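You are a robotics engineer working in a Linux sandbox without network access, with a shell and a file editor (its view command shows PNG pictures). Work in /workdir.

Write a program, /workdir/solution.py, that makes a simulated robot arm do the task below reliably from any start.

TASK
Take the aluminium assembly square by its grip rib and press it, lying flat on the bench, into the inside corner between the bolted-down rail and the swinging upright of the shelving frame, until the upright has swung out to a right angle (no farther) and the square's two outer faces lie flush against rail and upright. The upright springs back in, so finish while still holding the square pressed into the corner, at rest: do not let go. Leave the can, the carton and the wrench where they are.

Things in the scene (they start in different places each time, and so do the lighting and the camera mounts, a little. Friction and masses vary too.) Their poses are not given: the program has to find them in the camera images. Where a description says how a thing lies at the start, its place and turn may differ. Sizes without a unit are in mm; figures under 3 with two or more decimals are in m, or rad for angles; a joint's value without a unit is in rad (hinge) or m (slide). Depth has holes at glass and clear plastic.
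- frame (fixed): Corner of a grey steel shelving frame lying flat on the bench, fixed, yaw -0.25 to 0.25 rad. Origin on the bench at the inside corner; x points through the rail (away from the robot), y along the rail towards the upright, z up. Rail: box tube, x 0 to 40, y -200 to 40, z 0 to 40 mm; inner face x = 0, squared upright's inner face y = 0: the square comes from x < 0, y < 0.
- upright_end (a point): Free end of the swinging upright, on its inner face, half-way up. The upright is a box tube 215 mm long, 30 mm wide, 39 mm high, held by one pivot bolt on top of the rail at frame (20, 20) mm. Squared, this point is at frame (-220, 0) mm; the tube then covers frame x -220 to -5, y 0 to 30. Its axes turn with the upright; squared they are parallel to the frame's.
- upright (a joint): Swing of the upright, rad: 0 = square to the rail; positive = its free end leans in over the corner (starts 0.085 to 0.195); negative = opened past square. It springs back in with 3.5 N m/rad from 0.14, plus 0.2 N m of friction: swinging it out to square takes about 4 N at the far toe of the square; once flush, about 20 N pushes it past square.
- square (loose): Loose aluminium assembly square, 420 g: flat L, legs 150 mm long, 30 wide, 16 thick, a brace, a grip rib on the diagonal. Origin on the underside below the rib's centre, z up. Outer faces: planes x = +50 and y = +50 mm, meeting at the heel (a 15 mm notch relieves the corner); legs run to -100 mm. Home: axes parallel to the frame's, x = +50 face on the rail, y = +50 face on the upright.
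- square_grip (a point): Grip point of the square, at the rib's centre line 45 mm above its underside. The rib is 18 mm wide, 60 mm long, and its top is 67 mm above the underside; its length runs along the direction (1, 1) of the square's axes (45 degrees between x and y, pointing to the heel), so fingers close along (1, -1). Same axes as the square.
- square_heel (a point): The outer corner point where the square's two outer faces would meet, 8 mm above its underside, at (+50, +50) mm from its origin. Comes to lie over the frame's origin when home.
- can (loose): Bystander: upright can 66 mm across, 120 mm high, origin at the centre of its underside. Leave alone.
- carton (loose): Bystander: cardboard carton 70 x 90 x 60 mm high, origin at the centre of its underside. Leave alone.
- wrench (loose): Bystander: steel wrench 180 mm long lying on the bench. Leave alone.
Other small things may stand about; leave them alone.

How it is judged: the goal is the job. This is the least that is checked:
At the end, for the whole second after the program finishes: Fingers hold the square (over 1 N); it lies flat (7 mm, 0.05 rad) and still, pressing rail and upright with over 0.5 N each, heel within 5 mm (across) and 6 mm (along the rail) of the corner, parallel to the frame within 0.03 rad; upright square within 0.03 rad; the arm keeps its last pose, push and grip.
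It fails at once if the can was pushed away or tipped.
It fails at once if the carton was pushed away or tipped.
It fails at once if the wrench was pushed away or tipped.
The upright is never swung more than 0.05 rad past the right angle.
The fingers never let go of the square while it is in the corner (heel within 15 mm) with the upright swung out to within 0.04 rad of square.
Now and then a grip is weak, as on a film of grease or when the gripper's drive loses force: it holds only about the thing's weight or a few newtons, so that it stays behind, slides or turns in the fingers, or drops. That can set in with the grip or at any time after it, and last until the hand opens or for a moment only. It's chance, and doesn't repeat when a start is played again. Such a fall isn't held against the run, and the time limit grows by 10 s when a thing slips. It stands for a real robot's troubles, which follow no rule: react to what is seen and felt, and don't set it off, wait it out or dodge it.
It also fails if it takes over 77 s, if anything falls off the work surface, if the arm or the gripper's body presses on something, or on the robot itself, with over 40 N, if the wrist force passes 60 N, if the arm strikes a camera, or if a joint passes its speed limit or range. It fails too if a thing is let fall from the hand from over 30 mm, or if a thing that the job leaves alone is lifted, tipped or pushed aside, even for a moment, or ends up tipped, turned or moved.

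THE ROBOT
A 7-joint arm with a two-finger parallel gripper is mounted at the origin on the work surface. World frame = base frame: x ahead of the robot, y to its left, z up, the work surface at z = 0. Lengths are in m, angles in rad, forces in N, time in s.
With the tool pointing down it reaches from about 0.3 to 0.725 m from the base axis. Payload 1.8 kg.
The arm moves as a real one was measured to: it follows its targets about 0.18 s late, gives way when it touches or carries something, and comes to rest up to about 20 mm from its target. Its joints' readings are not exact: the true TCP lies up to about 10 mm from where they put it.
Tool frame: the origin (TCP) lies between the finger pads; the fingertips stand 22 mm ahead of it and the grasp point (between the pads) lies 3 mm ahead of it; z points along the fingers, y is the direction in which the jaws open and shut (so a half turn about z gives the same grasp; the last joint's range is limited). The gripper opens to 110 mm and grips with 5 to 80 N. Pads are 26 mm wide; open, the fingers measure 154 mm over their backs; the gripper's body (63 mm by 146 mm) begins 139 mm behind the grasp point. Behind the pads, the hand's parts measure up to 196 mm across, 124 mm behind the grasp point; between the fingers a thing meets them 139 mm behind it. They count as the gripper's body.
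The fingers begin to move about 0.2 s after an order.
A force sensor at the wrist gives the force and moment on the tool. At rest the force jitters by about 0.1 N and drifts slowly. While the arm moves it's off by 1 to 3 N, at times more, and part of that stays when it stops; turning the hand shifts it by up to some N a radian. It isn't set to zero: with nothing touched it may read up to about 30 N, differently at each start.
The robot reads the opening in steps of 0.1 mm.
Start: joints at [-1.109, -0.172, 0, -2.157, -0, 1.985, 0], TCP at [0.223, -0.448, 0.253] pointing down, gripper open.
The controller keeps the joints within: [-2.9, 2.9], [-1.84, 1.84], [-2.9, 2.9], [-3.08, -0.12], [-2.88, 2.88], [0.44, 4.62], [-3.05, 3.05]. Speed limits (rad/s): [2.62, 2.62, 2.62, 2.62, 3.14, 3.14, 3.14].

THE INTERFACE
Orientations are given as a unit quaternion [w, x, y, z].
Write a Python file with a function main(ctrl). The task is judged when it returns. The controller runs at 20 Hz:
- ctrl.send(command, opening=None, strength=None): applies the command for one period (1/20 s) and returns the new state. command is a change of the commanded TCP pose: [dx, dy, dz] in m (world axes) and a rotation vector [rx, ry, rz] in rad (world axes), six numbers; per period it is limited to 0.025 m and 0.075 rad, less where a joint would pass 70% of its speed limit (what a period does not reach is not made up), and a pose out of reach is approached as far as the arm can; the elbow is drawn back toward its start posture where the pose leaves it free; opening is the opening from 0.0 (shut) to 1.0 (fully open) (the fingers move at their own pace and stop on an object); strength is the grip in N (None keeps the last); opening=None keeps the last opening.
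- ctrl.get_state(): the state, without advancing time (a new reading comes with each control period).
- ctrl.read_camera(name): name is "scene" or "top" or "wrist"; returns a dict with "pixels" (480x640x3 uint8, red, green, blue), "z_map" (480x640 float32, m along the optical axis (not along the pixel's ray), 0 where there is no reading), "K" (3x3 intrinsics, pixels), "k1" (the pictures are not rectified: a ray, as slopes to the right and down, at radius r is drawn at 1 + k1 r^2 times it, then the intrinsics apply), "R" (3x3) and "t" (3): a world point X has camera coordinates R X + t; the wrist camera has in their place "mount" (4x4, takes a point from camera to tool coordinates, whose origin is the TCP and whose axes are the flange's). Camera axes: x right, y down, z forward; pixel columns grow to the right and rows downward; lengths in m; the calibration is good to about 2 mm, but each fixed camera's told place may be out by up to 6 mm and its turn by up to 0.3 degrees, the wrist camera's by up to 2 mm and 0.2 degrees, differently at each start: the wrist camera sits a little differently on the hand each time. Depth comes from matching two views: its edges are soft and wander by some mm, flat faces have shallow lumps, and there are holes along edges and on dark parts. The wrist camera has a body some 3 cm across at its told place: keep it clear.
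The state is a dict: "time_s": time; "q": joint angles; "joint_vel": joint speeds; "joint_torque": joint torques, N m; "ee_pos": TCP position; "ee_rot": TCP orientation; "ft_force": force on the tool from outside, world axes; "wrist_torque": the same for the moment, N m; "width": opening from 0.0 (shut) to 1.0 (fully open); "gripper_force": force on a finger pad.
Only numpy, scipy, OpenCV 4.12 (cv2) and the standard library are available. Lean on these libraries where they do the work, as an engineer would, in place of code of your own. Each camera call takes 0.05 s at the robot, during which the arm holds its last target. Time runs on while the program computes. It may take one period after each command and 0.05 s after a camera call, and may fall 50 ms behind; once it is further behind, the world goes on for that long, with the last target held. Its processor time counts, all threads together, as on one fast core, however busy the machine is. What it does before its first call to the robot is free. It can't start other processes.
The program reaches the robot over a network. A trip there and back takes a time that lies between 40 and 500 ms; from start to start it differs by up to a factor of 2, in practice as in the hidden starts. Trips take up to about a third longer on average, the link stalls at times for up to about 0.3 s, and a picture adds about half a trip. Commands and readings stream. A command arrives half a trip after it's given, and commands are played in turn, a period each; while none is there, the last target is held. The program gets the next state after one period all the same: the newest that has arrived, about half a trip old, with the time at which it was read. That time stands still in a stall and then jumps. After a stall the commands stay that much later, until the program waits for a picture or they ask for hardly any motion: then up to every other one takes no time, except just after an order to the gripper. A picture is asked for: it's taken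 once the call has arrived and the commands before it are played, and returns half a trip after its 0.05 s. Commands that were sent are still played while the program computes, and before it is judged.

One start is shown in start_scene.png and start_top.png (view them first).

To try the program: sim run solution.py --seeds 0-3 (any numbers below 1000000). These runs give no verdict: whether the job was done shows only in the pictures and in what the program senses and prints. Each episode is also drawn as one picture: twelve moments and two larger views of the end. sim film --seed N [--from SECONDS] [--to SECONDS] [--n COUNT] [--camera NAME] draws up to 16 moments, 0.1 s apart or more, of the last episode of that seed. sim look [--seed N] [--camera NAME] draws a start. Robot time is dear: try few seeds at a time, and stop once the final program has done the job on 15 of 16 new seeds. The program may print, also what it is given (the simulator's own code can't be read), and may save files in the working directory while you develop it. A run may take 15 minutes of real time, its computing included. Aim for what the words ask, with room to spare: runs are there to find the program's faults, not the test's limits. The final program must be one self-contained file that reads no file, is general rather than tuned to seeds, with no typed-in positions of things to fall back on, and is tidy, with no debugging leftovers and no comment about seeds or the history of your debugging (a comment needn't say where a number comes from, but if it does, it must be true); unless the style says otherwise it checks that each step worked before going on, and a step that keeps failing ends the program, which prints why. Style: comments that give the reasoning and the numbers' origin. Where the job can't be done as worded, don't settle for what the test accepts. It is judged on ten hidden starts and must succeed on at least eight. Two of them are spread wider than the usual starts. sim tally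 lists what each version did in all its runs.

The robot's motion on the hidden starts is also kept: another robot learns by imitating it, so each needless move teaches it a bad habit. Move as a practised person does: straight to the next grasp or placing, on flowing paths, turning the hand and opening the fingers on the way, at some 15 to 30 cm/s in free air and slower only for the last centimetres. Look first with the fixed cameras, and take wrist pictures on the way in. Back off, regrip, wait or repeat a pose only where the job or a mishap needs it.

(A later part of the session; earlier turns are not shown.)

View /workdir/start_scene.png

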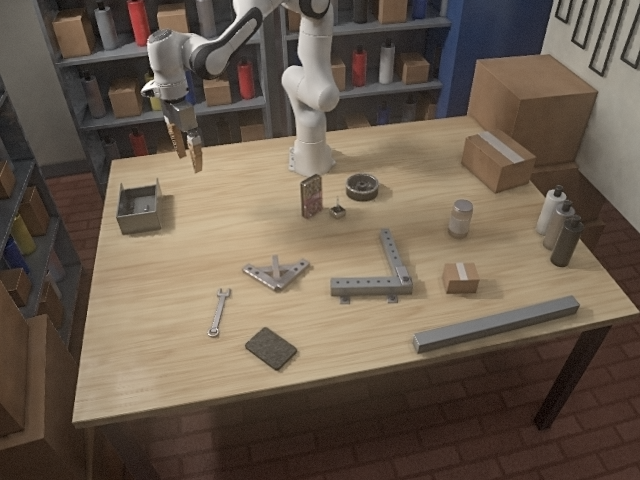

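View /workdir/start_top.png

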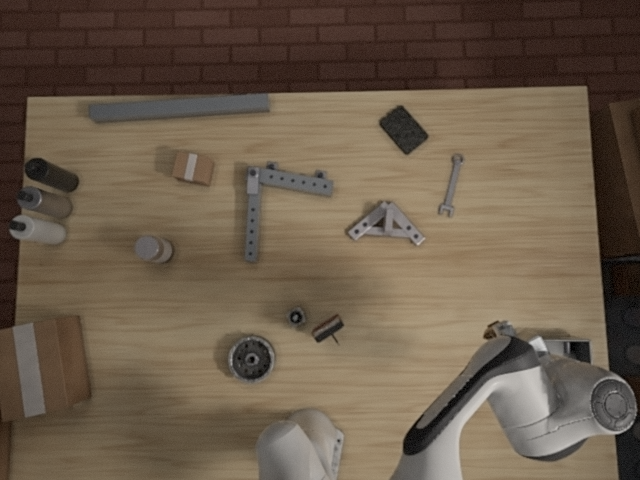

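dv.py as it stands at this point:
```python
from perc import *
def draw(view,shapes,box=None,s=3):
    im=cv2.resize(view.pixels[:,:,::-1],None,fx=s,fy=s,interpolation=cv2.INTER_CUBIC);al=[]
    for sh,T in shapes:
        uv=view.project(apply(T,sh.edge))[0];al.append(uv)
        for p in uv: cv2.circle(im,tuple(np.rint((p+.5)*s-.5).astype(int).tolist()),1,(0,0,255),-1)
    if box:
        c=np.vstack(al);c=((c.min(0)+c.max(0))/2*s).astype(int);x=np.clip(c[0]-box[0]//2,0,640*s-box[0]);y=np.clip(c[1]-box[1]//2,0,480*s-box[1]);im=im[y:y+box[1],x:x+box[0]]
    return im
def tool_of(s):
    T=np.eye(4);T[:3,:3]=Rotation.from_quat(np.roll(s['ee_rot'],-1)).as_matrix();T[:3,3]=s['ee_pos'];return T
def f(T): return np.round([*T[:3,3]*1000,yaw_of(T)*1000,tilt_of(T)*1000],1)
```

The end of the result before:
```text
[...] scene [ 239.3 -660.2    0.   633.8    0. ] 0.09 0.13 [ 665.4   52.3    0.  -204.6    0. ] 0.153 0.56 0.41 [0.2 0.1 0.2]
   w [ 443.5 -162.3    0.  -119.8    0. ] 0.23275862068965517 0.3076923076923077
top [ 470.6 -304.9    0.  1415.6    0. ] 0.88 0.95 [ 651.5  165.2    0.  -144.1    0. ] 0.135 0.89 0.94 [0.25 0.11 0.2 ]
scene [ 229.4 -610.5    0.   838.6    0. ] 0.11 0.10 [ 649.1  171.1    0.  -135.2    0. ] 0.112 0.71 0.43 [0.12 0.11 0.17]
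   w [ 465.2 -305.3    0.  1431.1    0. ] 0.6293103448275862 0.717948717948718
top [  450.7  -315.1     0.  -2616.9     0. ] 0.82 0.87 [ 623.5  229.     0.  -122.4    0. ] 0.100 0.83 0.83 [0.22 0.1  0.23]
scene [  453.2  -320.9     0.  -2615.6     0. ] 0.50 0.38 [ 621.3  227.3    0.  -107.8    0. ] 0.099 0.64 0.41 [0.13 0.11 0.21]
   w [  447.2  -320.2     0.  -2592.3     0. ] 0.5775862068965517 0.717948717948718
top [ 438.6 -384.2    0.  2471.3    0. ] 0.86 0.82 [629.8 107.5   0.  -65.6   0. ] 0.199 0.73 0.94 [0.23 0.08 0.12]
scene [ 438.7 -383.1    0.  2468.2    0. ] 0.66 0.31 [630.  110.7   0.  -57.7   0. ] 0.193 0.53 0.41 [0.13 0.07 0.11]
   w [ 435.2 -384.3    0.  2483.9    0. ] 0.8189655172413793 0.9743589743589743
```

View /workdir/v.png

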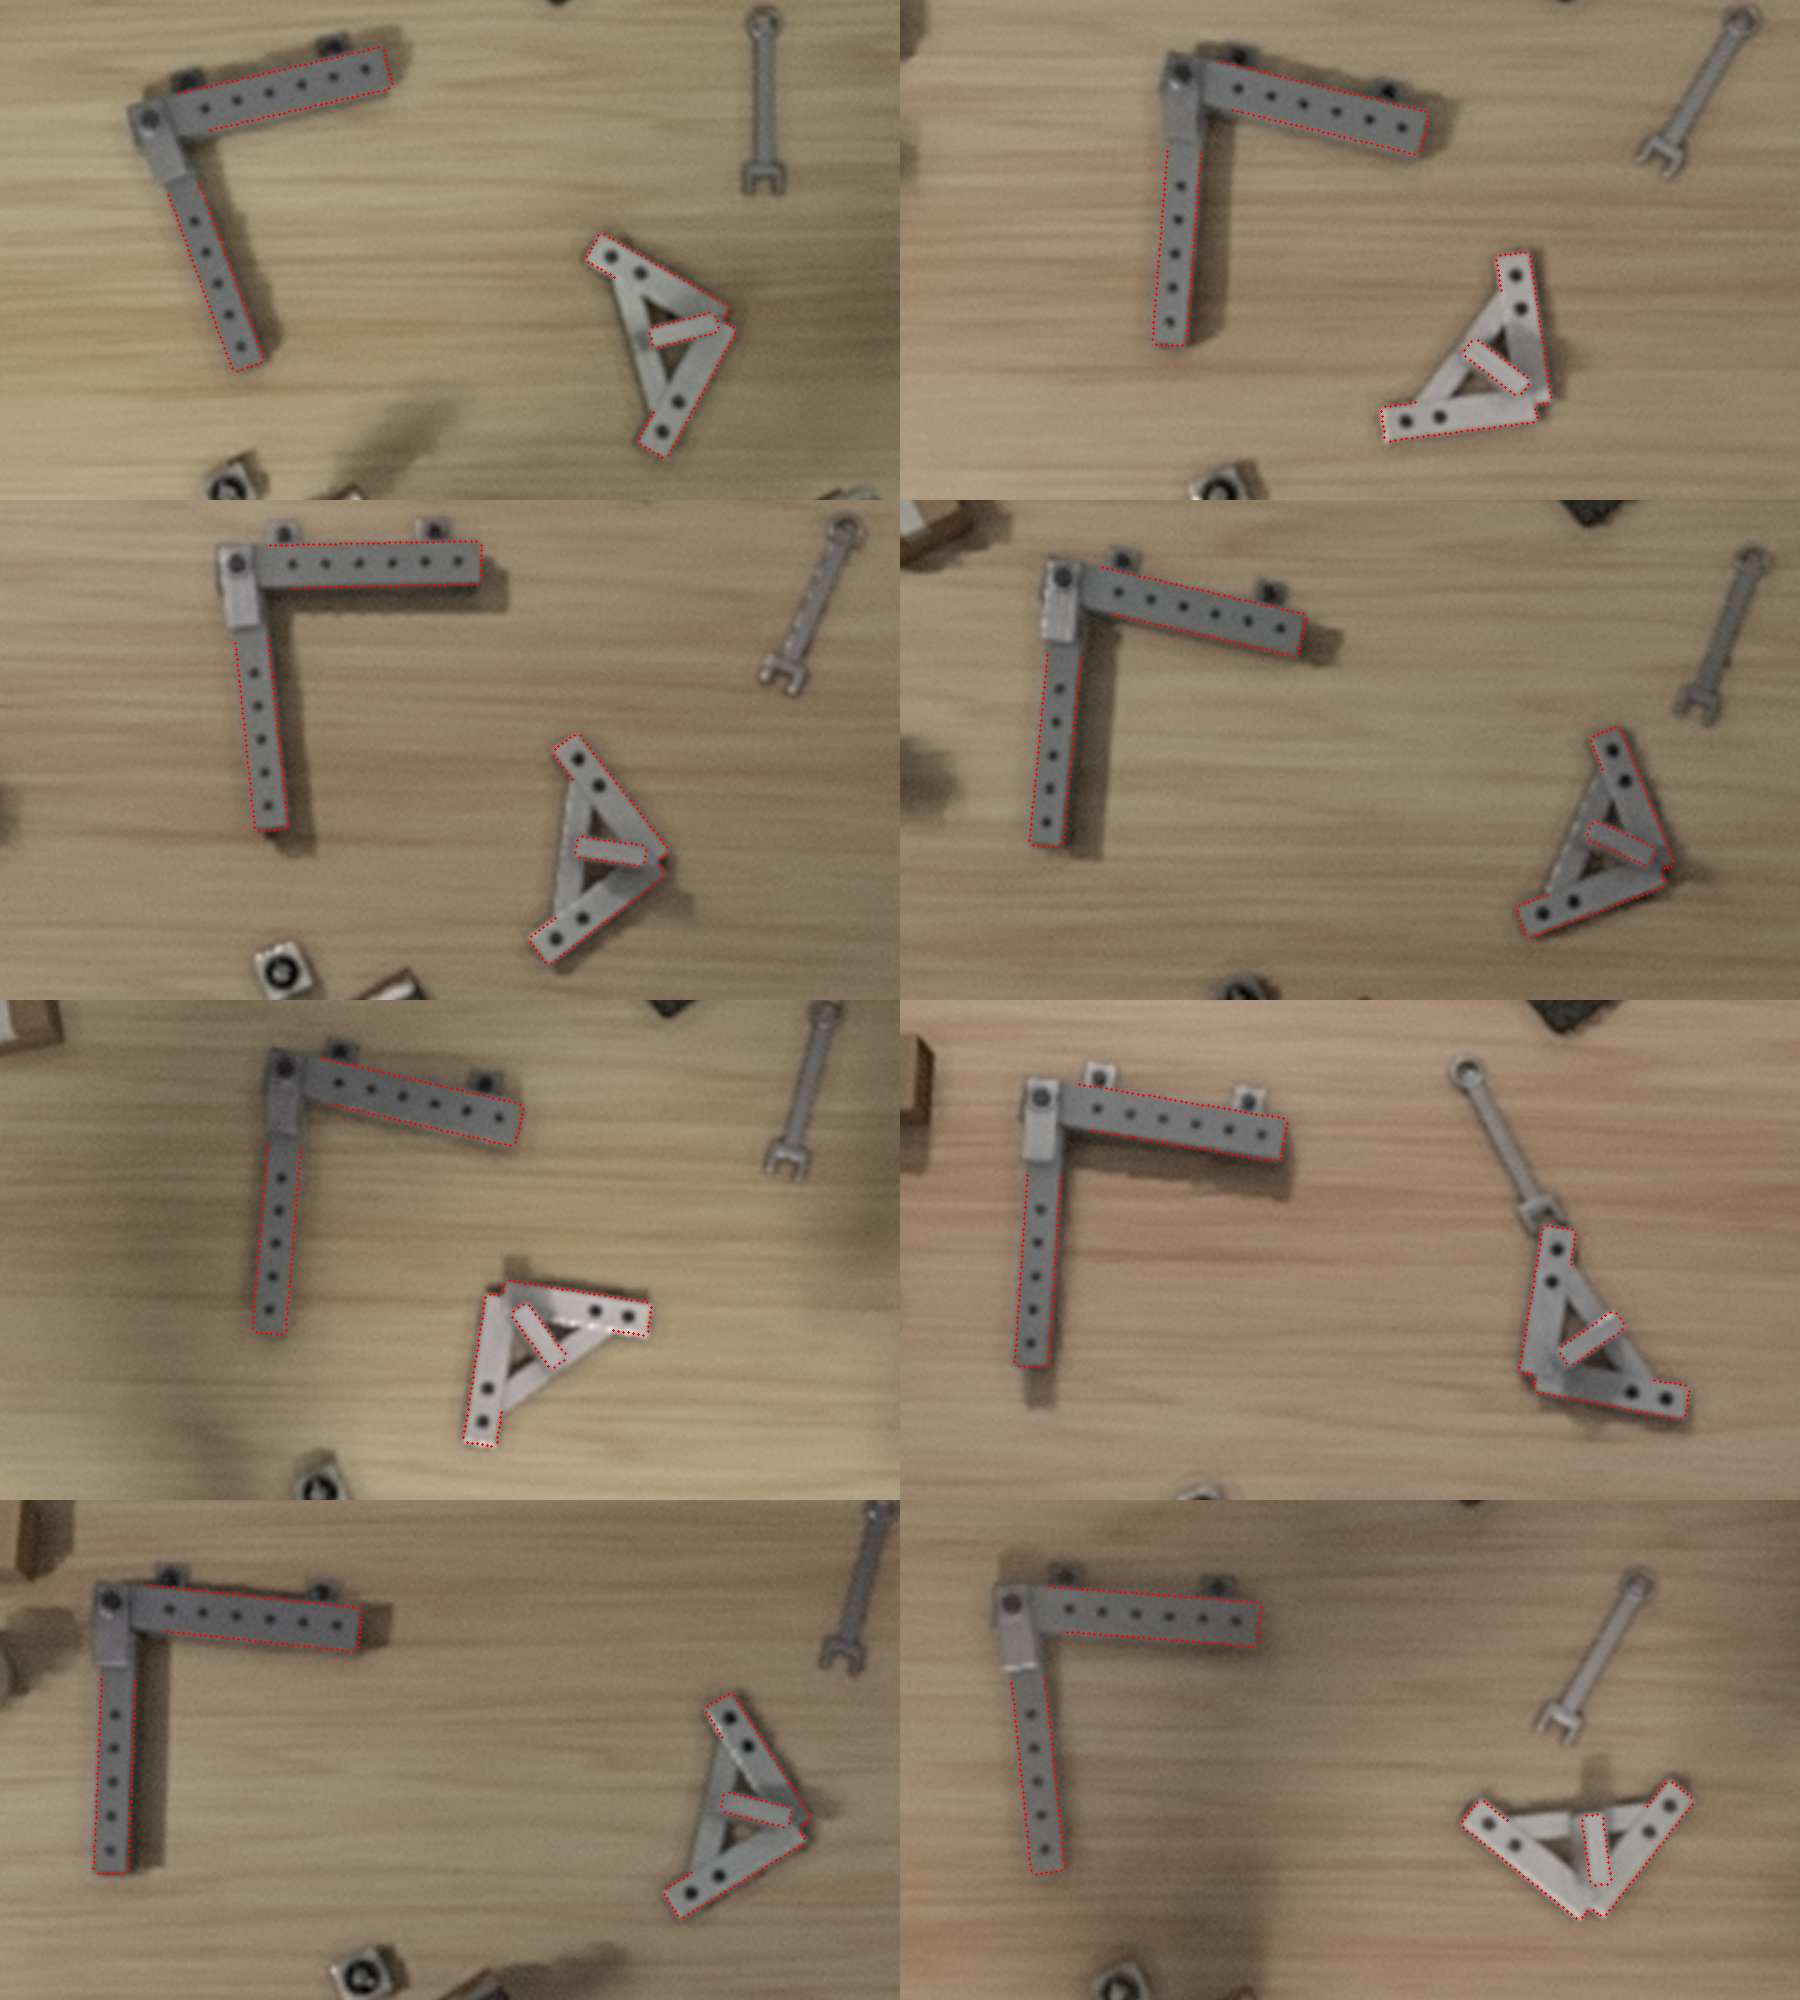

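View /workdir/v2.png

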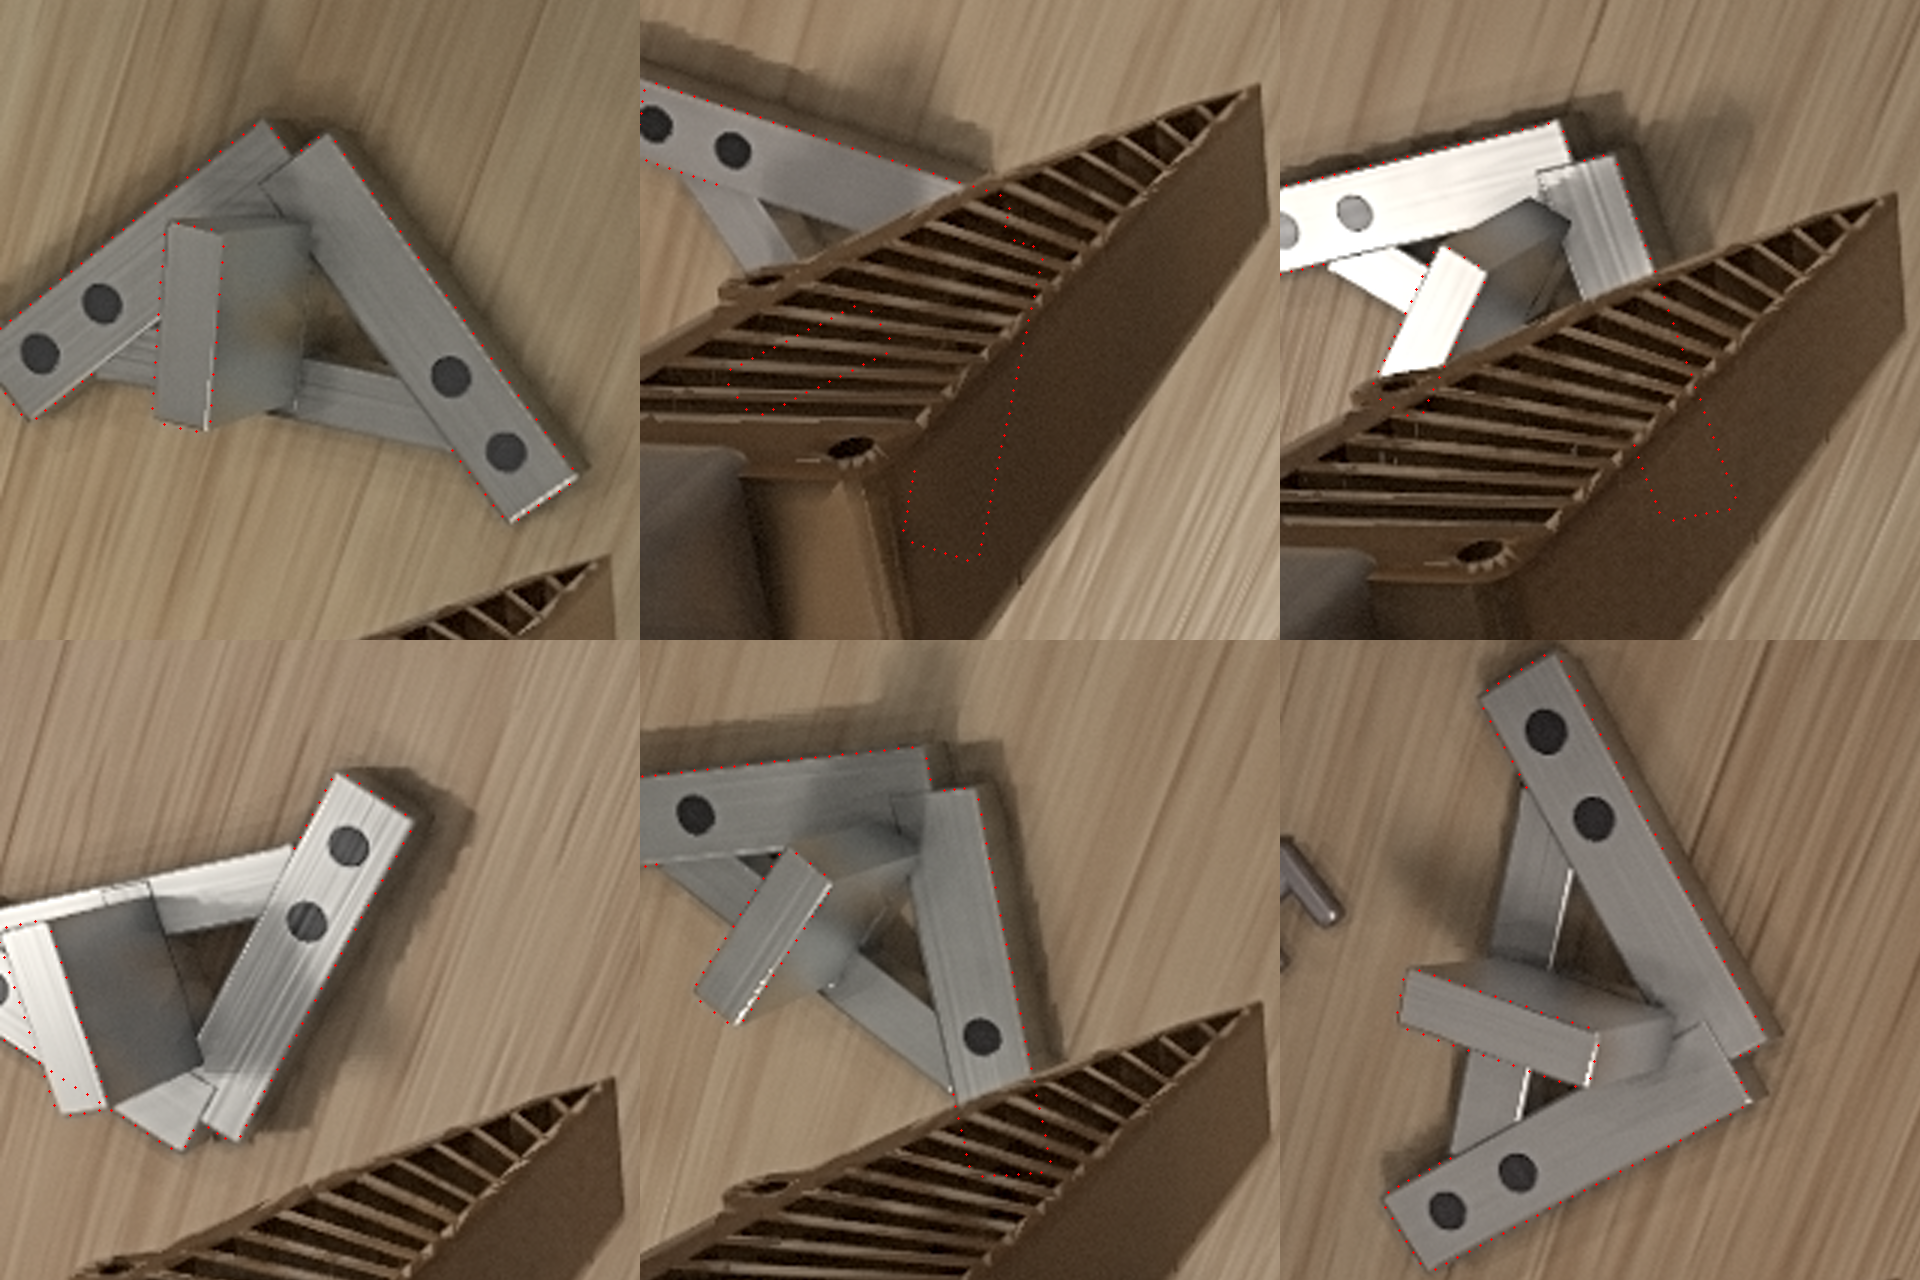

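```bash
cd /workdir; cat > rec.py <<'E'

import pickle, time as _t
class Rec:
    def __init__(s,c): s.c=c; s.log=[]; s.shots=[]; s.notes=[]
    def send(s,cmd,opening=None,strength=None):
        st=s.c.send(cmd,opening=opening,strength=strength); s.log.append((np.array(cmd,float),opening,st)); return st
    def get_state(s): return s.c.get_state()
    def read_camera(s,n):
        b=s.c.get_state(); r=s.c.read_camera(n); s.shots.append((n,r,b,s.c.get_state(),len(s.log))); return r
    def save(s,tag):
        pickle.dump((s.log,s.shots,s.notes),open('data/%s.pkl'%tag,'wb'))
E
cat > e1b.py <<'E'
def tool_of(s):
    T=np.eye(4);T[:3,:3]=Rotation.from_quat(np.roll(s['ee_rot'],-1)).as_matrix();T[:3,3]=s['ee_pos'];return T
DOWN=pose(rotvec=(np.pi,0,0))
def f(T): return np.round([*T[:3,3]*1000,yaw_of(T)*1000,tilt_of(T)*1000],1)
def main(c):
    np.set_printoptions(suppress=True,linewidth=200)
    c=Rec(c)
    try: run(c)
    finally: c.save('e1')
def run(c):
    cmd=[tool_of(c.get_state())]
    def go(T,dur,op=None):
        A=cmd[0].copy();rv=rotvec_of(T[:3,:3]@A[:3,:3].T);d=T[:3,3]-A[:3,3];n=int(dur*20);p=0
        for i in range(1,n+1):
            u=i/n;s=u**3*(10-15*u+6*u*u);c.send(np.r_[d,rv]*(s-p),op,70);p=s
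        cmd[0]=T
    def wait(t,op=None):
        for i in range(int(t*20)): c.send(np.zeros(6),op,70)
    def now(): return tool_of(c.get_state())
    def fix(T):
        for k in range(2):
            M=now();N=cmd[0].copy();N[:3,3]+=T[:3,3]-M[:3,3];N[:3,:3]=T[:3,:3]@M[:3,:3].T@N[:3,:3];go(N,.5);wait(.8);print('fix',f(T),f(now()),f(cmd[0]))
    v=View(c.read_camera('top'));S=find_square(v)[0];F,a,_,_=find_frame(v);print(f(S),f(F),a)
    G=flat(0,0,np.pi/4,.047)@DOWN
    up=lambda T,h:pose((0,0,h))@T
    go(up(S@G,.07),2.5,.5);wait(1);print(f(cmd[0]),f(now()))
    v=View(c.read_camera('wrist'),now());S,su,sc=find_square(v,S);print(f(S),su,sc,f(v.level))
    T=inv(v.level)@S@G
    go(up(T,.02),1);wait(.8);fix(up(T,.02));go(up(cmd[0],-.02),.8);wait(.8);fix(T)
    v=View(c.read_camera('wrist'),now());S,su,sc=find_square(v,S);print(f(S),su,sc,f(v.level),f(inv(v.tool@DOWN)@S))
    wait(1.5,0)
    go(up(cmd[0],.07),1);wait(.5)
    v=View(c.read_camera('wrist'),now());S,su=fit_square(v,v.tool@inv(G),True);print(f(S),su,f(v.level),f(inv(v.tool@DOWN)@S))
    go(up(F@flat(-.065,-.105,0)@G,.06),4);wait(1)
    v=View(c.read_camera('wrist'),now());S,su=fit_square(v,v.tool@inv(G),True);print(f(S),su,f(v.level),f(inv(v.tool@DOWN)@S))
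    G=inv(S)@v.tool
    F,a,su,sc=find_frame(v,F,a);print(f(F),a,su,sc)
    W=inv(v.level)@F
    T=W@flat(-.06,-.1,0,.015)@G
    go(T,1);wait(.8);fix(T)
    f0=c.get_state()['ft_force']
    def push(d,ax,lim,n):
        for i in range(n):
            dd=W[:3,:3]@d;st=c.send(np.r_[dd,0,0,0]);cmd[0][:3,3]+=dd
            if abs((W[:3,:3].T@(st['ft_force']-f0))[ax])>lim:break
        wait(1);print('push',f(inv(W)@now()@inv(G)),f(inv(W)@cmd[0]@inv(G)),W[:3,:3].T@(c.get_state()['ft_force']-f0))
    push([0,0,-.0004],2,5,100)
    push([.0004,0,0],0,6,100)
    push([0,.001,0],1,9,45)
    push([0,.0004,0],1,11,100)
    wait(1)
    v=View(c.read_camera('wrist'),now());S,su=fit_square(v,v.tool@inv(G),True);F,a,su2=fit_frame(v,v.level@W,0);print(f(inv(F)@S),a,su,su2,f(inv(v.tool@DOWN)@S))
    c.notes.append((W,G,f0))
E
cat perc.py rec.py e1b.py > e1.py; sim run e1.py --seeds 1; ls pics
```

```text
seed 1: ran (46.63 s, 0.26 s of it while the program computed)
  peaks (forces smoothed over 0.04 s; joint_speed as a share of its limit): {'wrist_N': 16.35, 'joint_speed': 0.24}
  printed:
    [  442.   -363.3     0.  -2123.4     0. ] [628.2  78.2   0.  213.2   0. ] 0.1266590294297794
    [  442.   -363.3   117.  -1338.      0. ] [  437.   -355.7   116.4 -1331.1    17.7]
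    [  448.6  -377.      0.  -2099.6     0. ] 0.5775862068965517 1.0 [-0.1  2.   2.8  0.  17.8]
    fix [  448.6  -378.2    71.4 -1314.2    17.8] [  447.7  -377.     72.3 -1317.7    15.9] [  452.   -386.4    72.2 -1300.5    35.8]
    fix [  448.6  -378.2    71.4 -1314.2    17.8] [  448.3  -378.7    71.4 -1313.1    19.6] [  452.9  -387.6    71.2 -1296.9    37.7]
    fix [  448.6  -378.2    51.4 -1314.2    17.8] [  449.6  -380.2    50.4 -1312.1    20.6] [  451.8  -385.7    52.2 -1298.9    36.4]
    fix [  448.6  -378.2    51.4 -1314.2    17.8] [  449.5  -380.3    50.4 -1312.     20.9] [  450.9  -383.6    53.2 -1301.1    34.9]
    [  448.2  -377.2     0.  -2091.2     0. ] 0.3706896551724138 0.6153846153846154 [-0.1  0.7  2.9  0.  16.1] [  -3.5   -0.3  -46.3 -779.2    6.4]
    [  452.4  -379.5    60.7 -2098.1    13.9] 0.5 [-0.1  1.9  2.8  0.  17.8] [  -4.3    1.7  -46.5 -786.5    6.4]
    [578.8 -39.5  46.3 201.9  24.9] 0.5603448275862069 [-1.   1.6  2.9  0.1 20.3] [  -3.4    2.3  -46.6 -786.7    7.9]
    [631.6  65.3   0.  247.3   0. ] 0.12465933878570137 0.47368421052631576 1.0
    fix [ 601.8  -44.8   66.  1033.8   28. ] [ 602.4  -44.3   65.  1032.7   24.4] [ 612.   -48.6   74.3 1049.9   54.4]
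    fix [ 601.8  -44.8   66.  1033.8   28. ] [ 602.5  -45.9   64.9 1035.4   31. ] [ 611.4  -49.1   75.3 1051.    58. ]
    push [ -57.3 -103.9    0.3    7.1   11.3] [ -50.7 -107.9   -4.7   17.8   31.5] [-1.58826304  0.85347265  7.10529065]
    push [ -50.7 -104.2    0.4   11.    13.7] [ -31.1 -107.9   -4.7   17.8   31.5] [-7.28841584  0.96565652 10.47550095]
    push [-49.3 -78.3   1.    5.5  19.3] [-31.1 -62.9  -4.7  17.8  31.5] [-10.46563127  -5.64082221  14.15056589]
    push [-48.5 -49.6   2.3   5.6  32.6] [-31.1 -22.9  -4.7  17.8  31.5] [-9.14494142 -9.59964367 13.3806967 ]
    [-50.4 -47.9   2.7 -59.5  22.5] 0.0012052382237833855 0.16379310344827586 0.5131578947368421 [  -1.2    4.1  -46.1 -846.1   18.6]
seed 1 drawn, picture: /workdir/pics/film_9_1.png
1 run
film_9_1.png
```

View /workdir/pics/film_9_1.png

```bash
cd /workdir; cat > plot.py <<'E'
import numpy as np,cv2
def plot(panels,fn,W=1800,H=230):
    ims=[];col=[(0,0,220),(0,150,0),(220,0,0),(0,160,200),(160,0,160),(0,0,0)]
    for name,t,Y in panels:
        Y=np.asarray(Y,float).reshape(len(t),-1);im=np.full((H,W,3),255,np.uint8);lo,hi=np.nanmin(Y),np.nanmax(Y);hi+=1e-9
        X=lambda t_:(60+(t_-t[0])/(t[-1]-t[0])*(W-70));y=lambda v:H-15-(v-lo)/(hi-lo)*(H-30)
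        st=10**np.floor(np.log10((hi-lo)/2.5));st*=2 if (hi-lo)/st>12 else 1
        for g in np.arange(np.ceil(lo/st)*st,hi,st): cv2.line(im,(60,int(y(g))),(W,int(y(g))),(225,)*3);cv2.putText(im,'%.4g'%g,(2,int(y(g))+4),0,.4,0)
        for g in np.arange(np.ceil(t[0]),t[-1]): cv2.line(im,(int(X(g)),0),(int(X(g)),H),(225,)*3);cv2.putText(im,'%d'%g,(int(X(g)),H-2),0,.4,0)
        for k in range(Y.shape[1]): cv2.polylines(im,[np.c_[X(np.array(t)),y(Y[:,k])].astype(np.int32)],0,col[k],1,16)
        cv2.putText(im,name,(70,14),0,.5,0);ims.append(im)
    cv2.imwrite(fn,np.vstack(ims))
E
cat > a1.py <<'E'
from dv import *;from plot import *;import pickle
log,shots,notes=pickle.load(open('data/e1.pkl','rb'))
t=np.array([l[2]['time_s'] for l in log]);T=[tool_of(l[2]) for l in log];C=[];c=tool_of(shots[0][2])
for l in log:
    c=c.copy();c[:3,3]+=l[0][:3];c[:3,:3]=pose(rotvec=l[0][3:])[:3,:3]@c[:3,:3];C.append(c)
P=np.array([x[:3,3] for x in T]);CP=np.array([x[:3,3] for x in C]);k=9
sh=lambda A:np.r_[np.repeat(A[:1],k,0),A[:-k]]
E=np.array([rotvec_of(a[:3,:3]@b[:3,:3].T) for a,b in zip(T,sh(np.array(C)))])
F=np.array([l[2]['ft_force'] for l in log]);M=np.array([l[2]['wrist_torque'] for l in log])
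plot([('cmdvel',t,[l[0][:3]*20 for l in log]),('vel',t,np.gradient(P,axis=0)*20),('pos err',t,(P-sh(CP))*1e3),('rot err',t,E*1e3),('F',t,F-F[0]),('M',t,M-M[0]),('grip',t,[[l[2]['width']*110,l[2]['gripper_force']] for l in log]),('dt',t,np.clip(np.gradient(t),0,.2))],'v.png')
o=[]
for n,r,b,a,i in shots[1:]:
    print(b['time_s'],a['time_s']);o.append(r['pixels'][:,:,::-1])
o.append(o[0]*0)
cv2.imwrite('v2.png',np.vstack([np.hstack(o[:3]),np.hstack(o[3:])]))
print(log[-1][2]);print(np.diff(t)[:60].round(3))
E
python3 a1.py
```

View /workdir/v.png

View /workdir/v2.png

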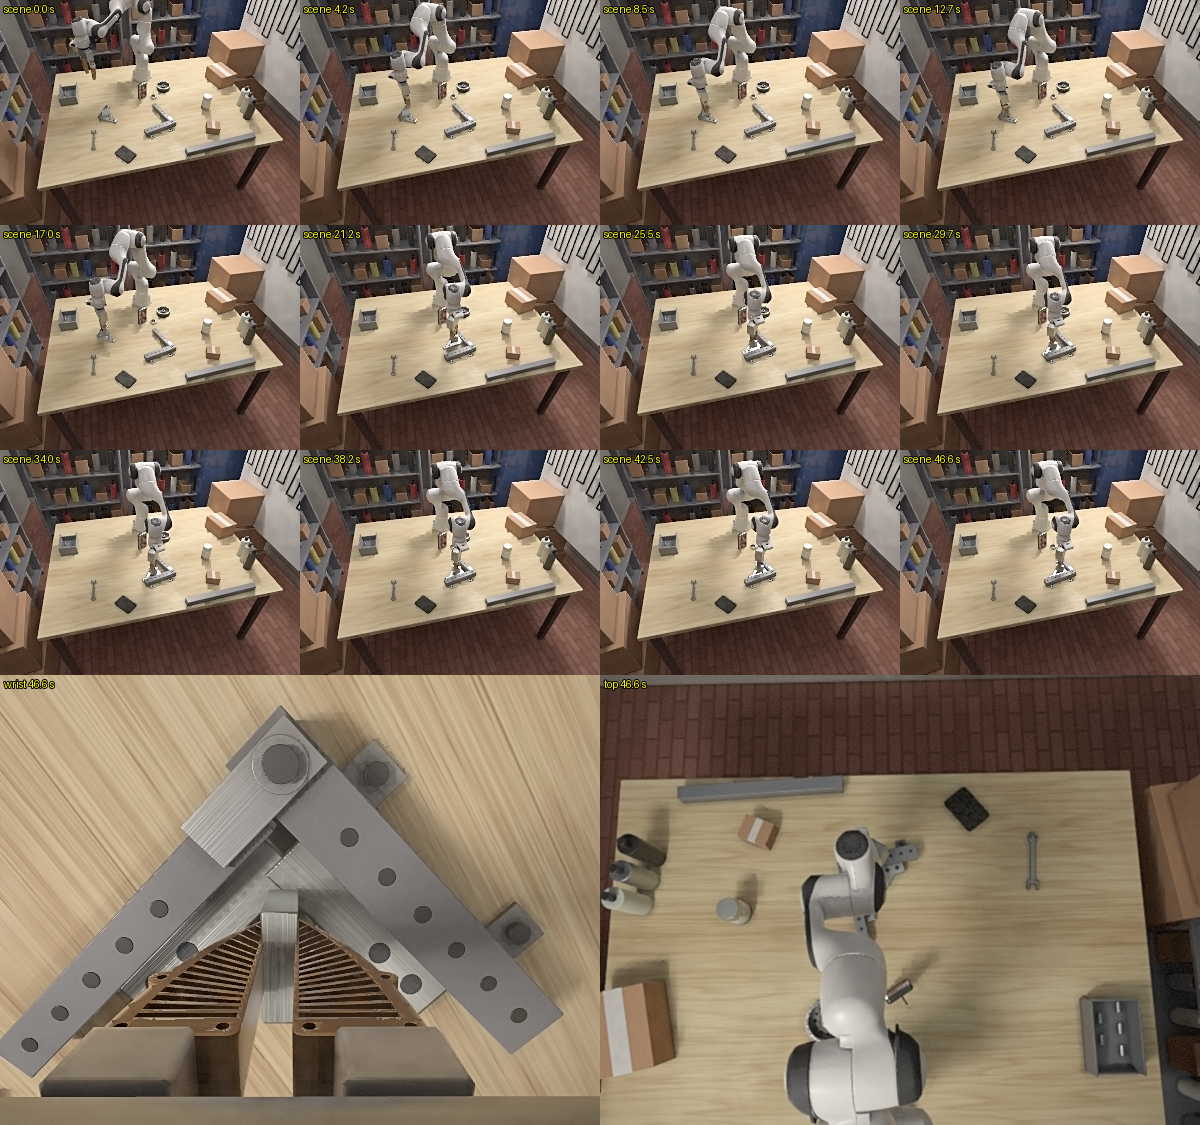

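```text
3.925 4.3333
12.9167 13.3
16.2917 16.7
21.7083 22.075
44.7917 45.1417
{'time_s': 44.7917, 'q': array([ 0.05655677,  0.35852435, -0.02167459, -2.02461467, -0.07226178,
        2.38491698, -0.95087077]), 'joint_vel': array([ 0.00182865,  0.00052873, -0.00204063, -0.00015601, -0.00023118,
       -0.00025548,  0.00029434]), 'joint_torque': array([  7.55412458, -40.47274671,   6.38311109,  21.84503532,
         1.14700975,   4.52169961,   0.08288852]), 'ee_pos': array([0.60114431, 0.00810918, 0.05224297]), 'ee_rot': array([ 0.02604699,  0.86755006,  0.49652485, -0.01189575]), 'ft_force': array([ -5.3281028 , -18.78860472,   5.32741956]), 'wrist_torque': array([-3.32355316,  2.23436224, -0.41614939]), 'gripper_force': 70.00090863941296, 'width': 0.14352941176470588}
[0.067 0.042 0.05  0.075 0.    0.05  0.092 0.058 0.05  0.017 0.083 0.05
 0.042 0.042 0.067 0.042 0.058 0.042 0.042 0.042 0.042 0.05  0.075 0.05
 0.042 0.05  0.05  0.067 0.05  0.05  0.025 0.042 0.033 0.092 0.05  0.058
 0.042 0.05  0.058 0.05  0.05  0.05  0.05  0.042 0.058 0.025 0.05  0.067
 0.05  0.058 0.05  0.042 0.05  0.058 0.033 0.05  0.05  0.058 0.058 0.05 ]
```

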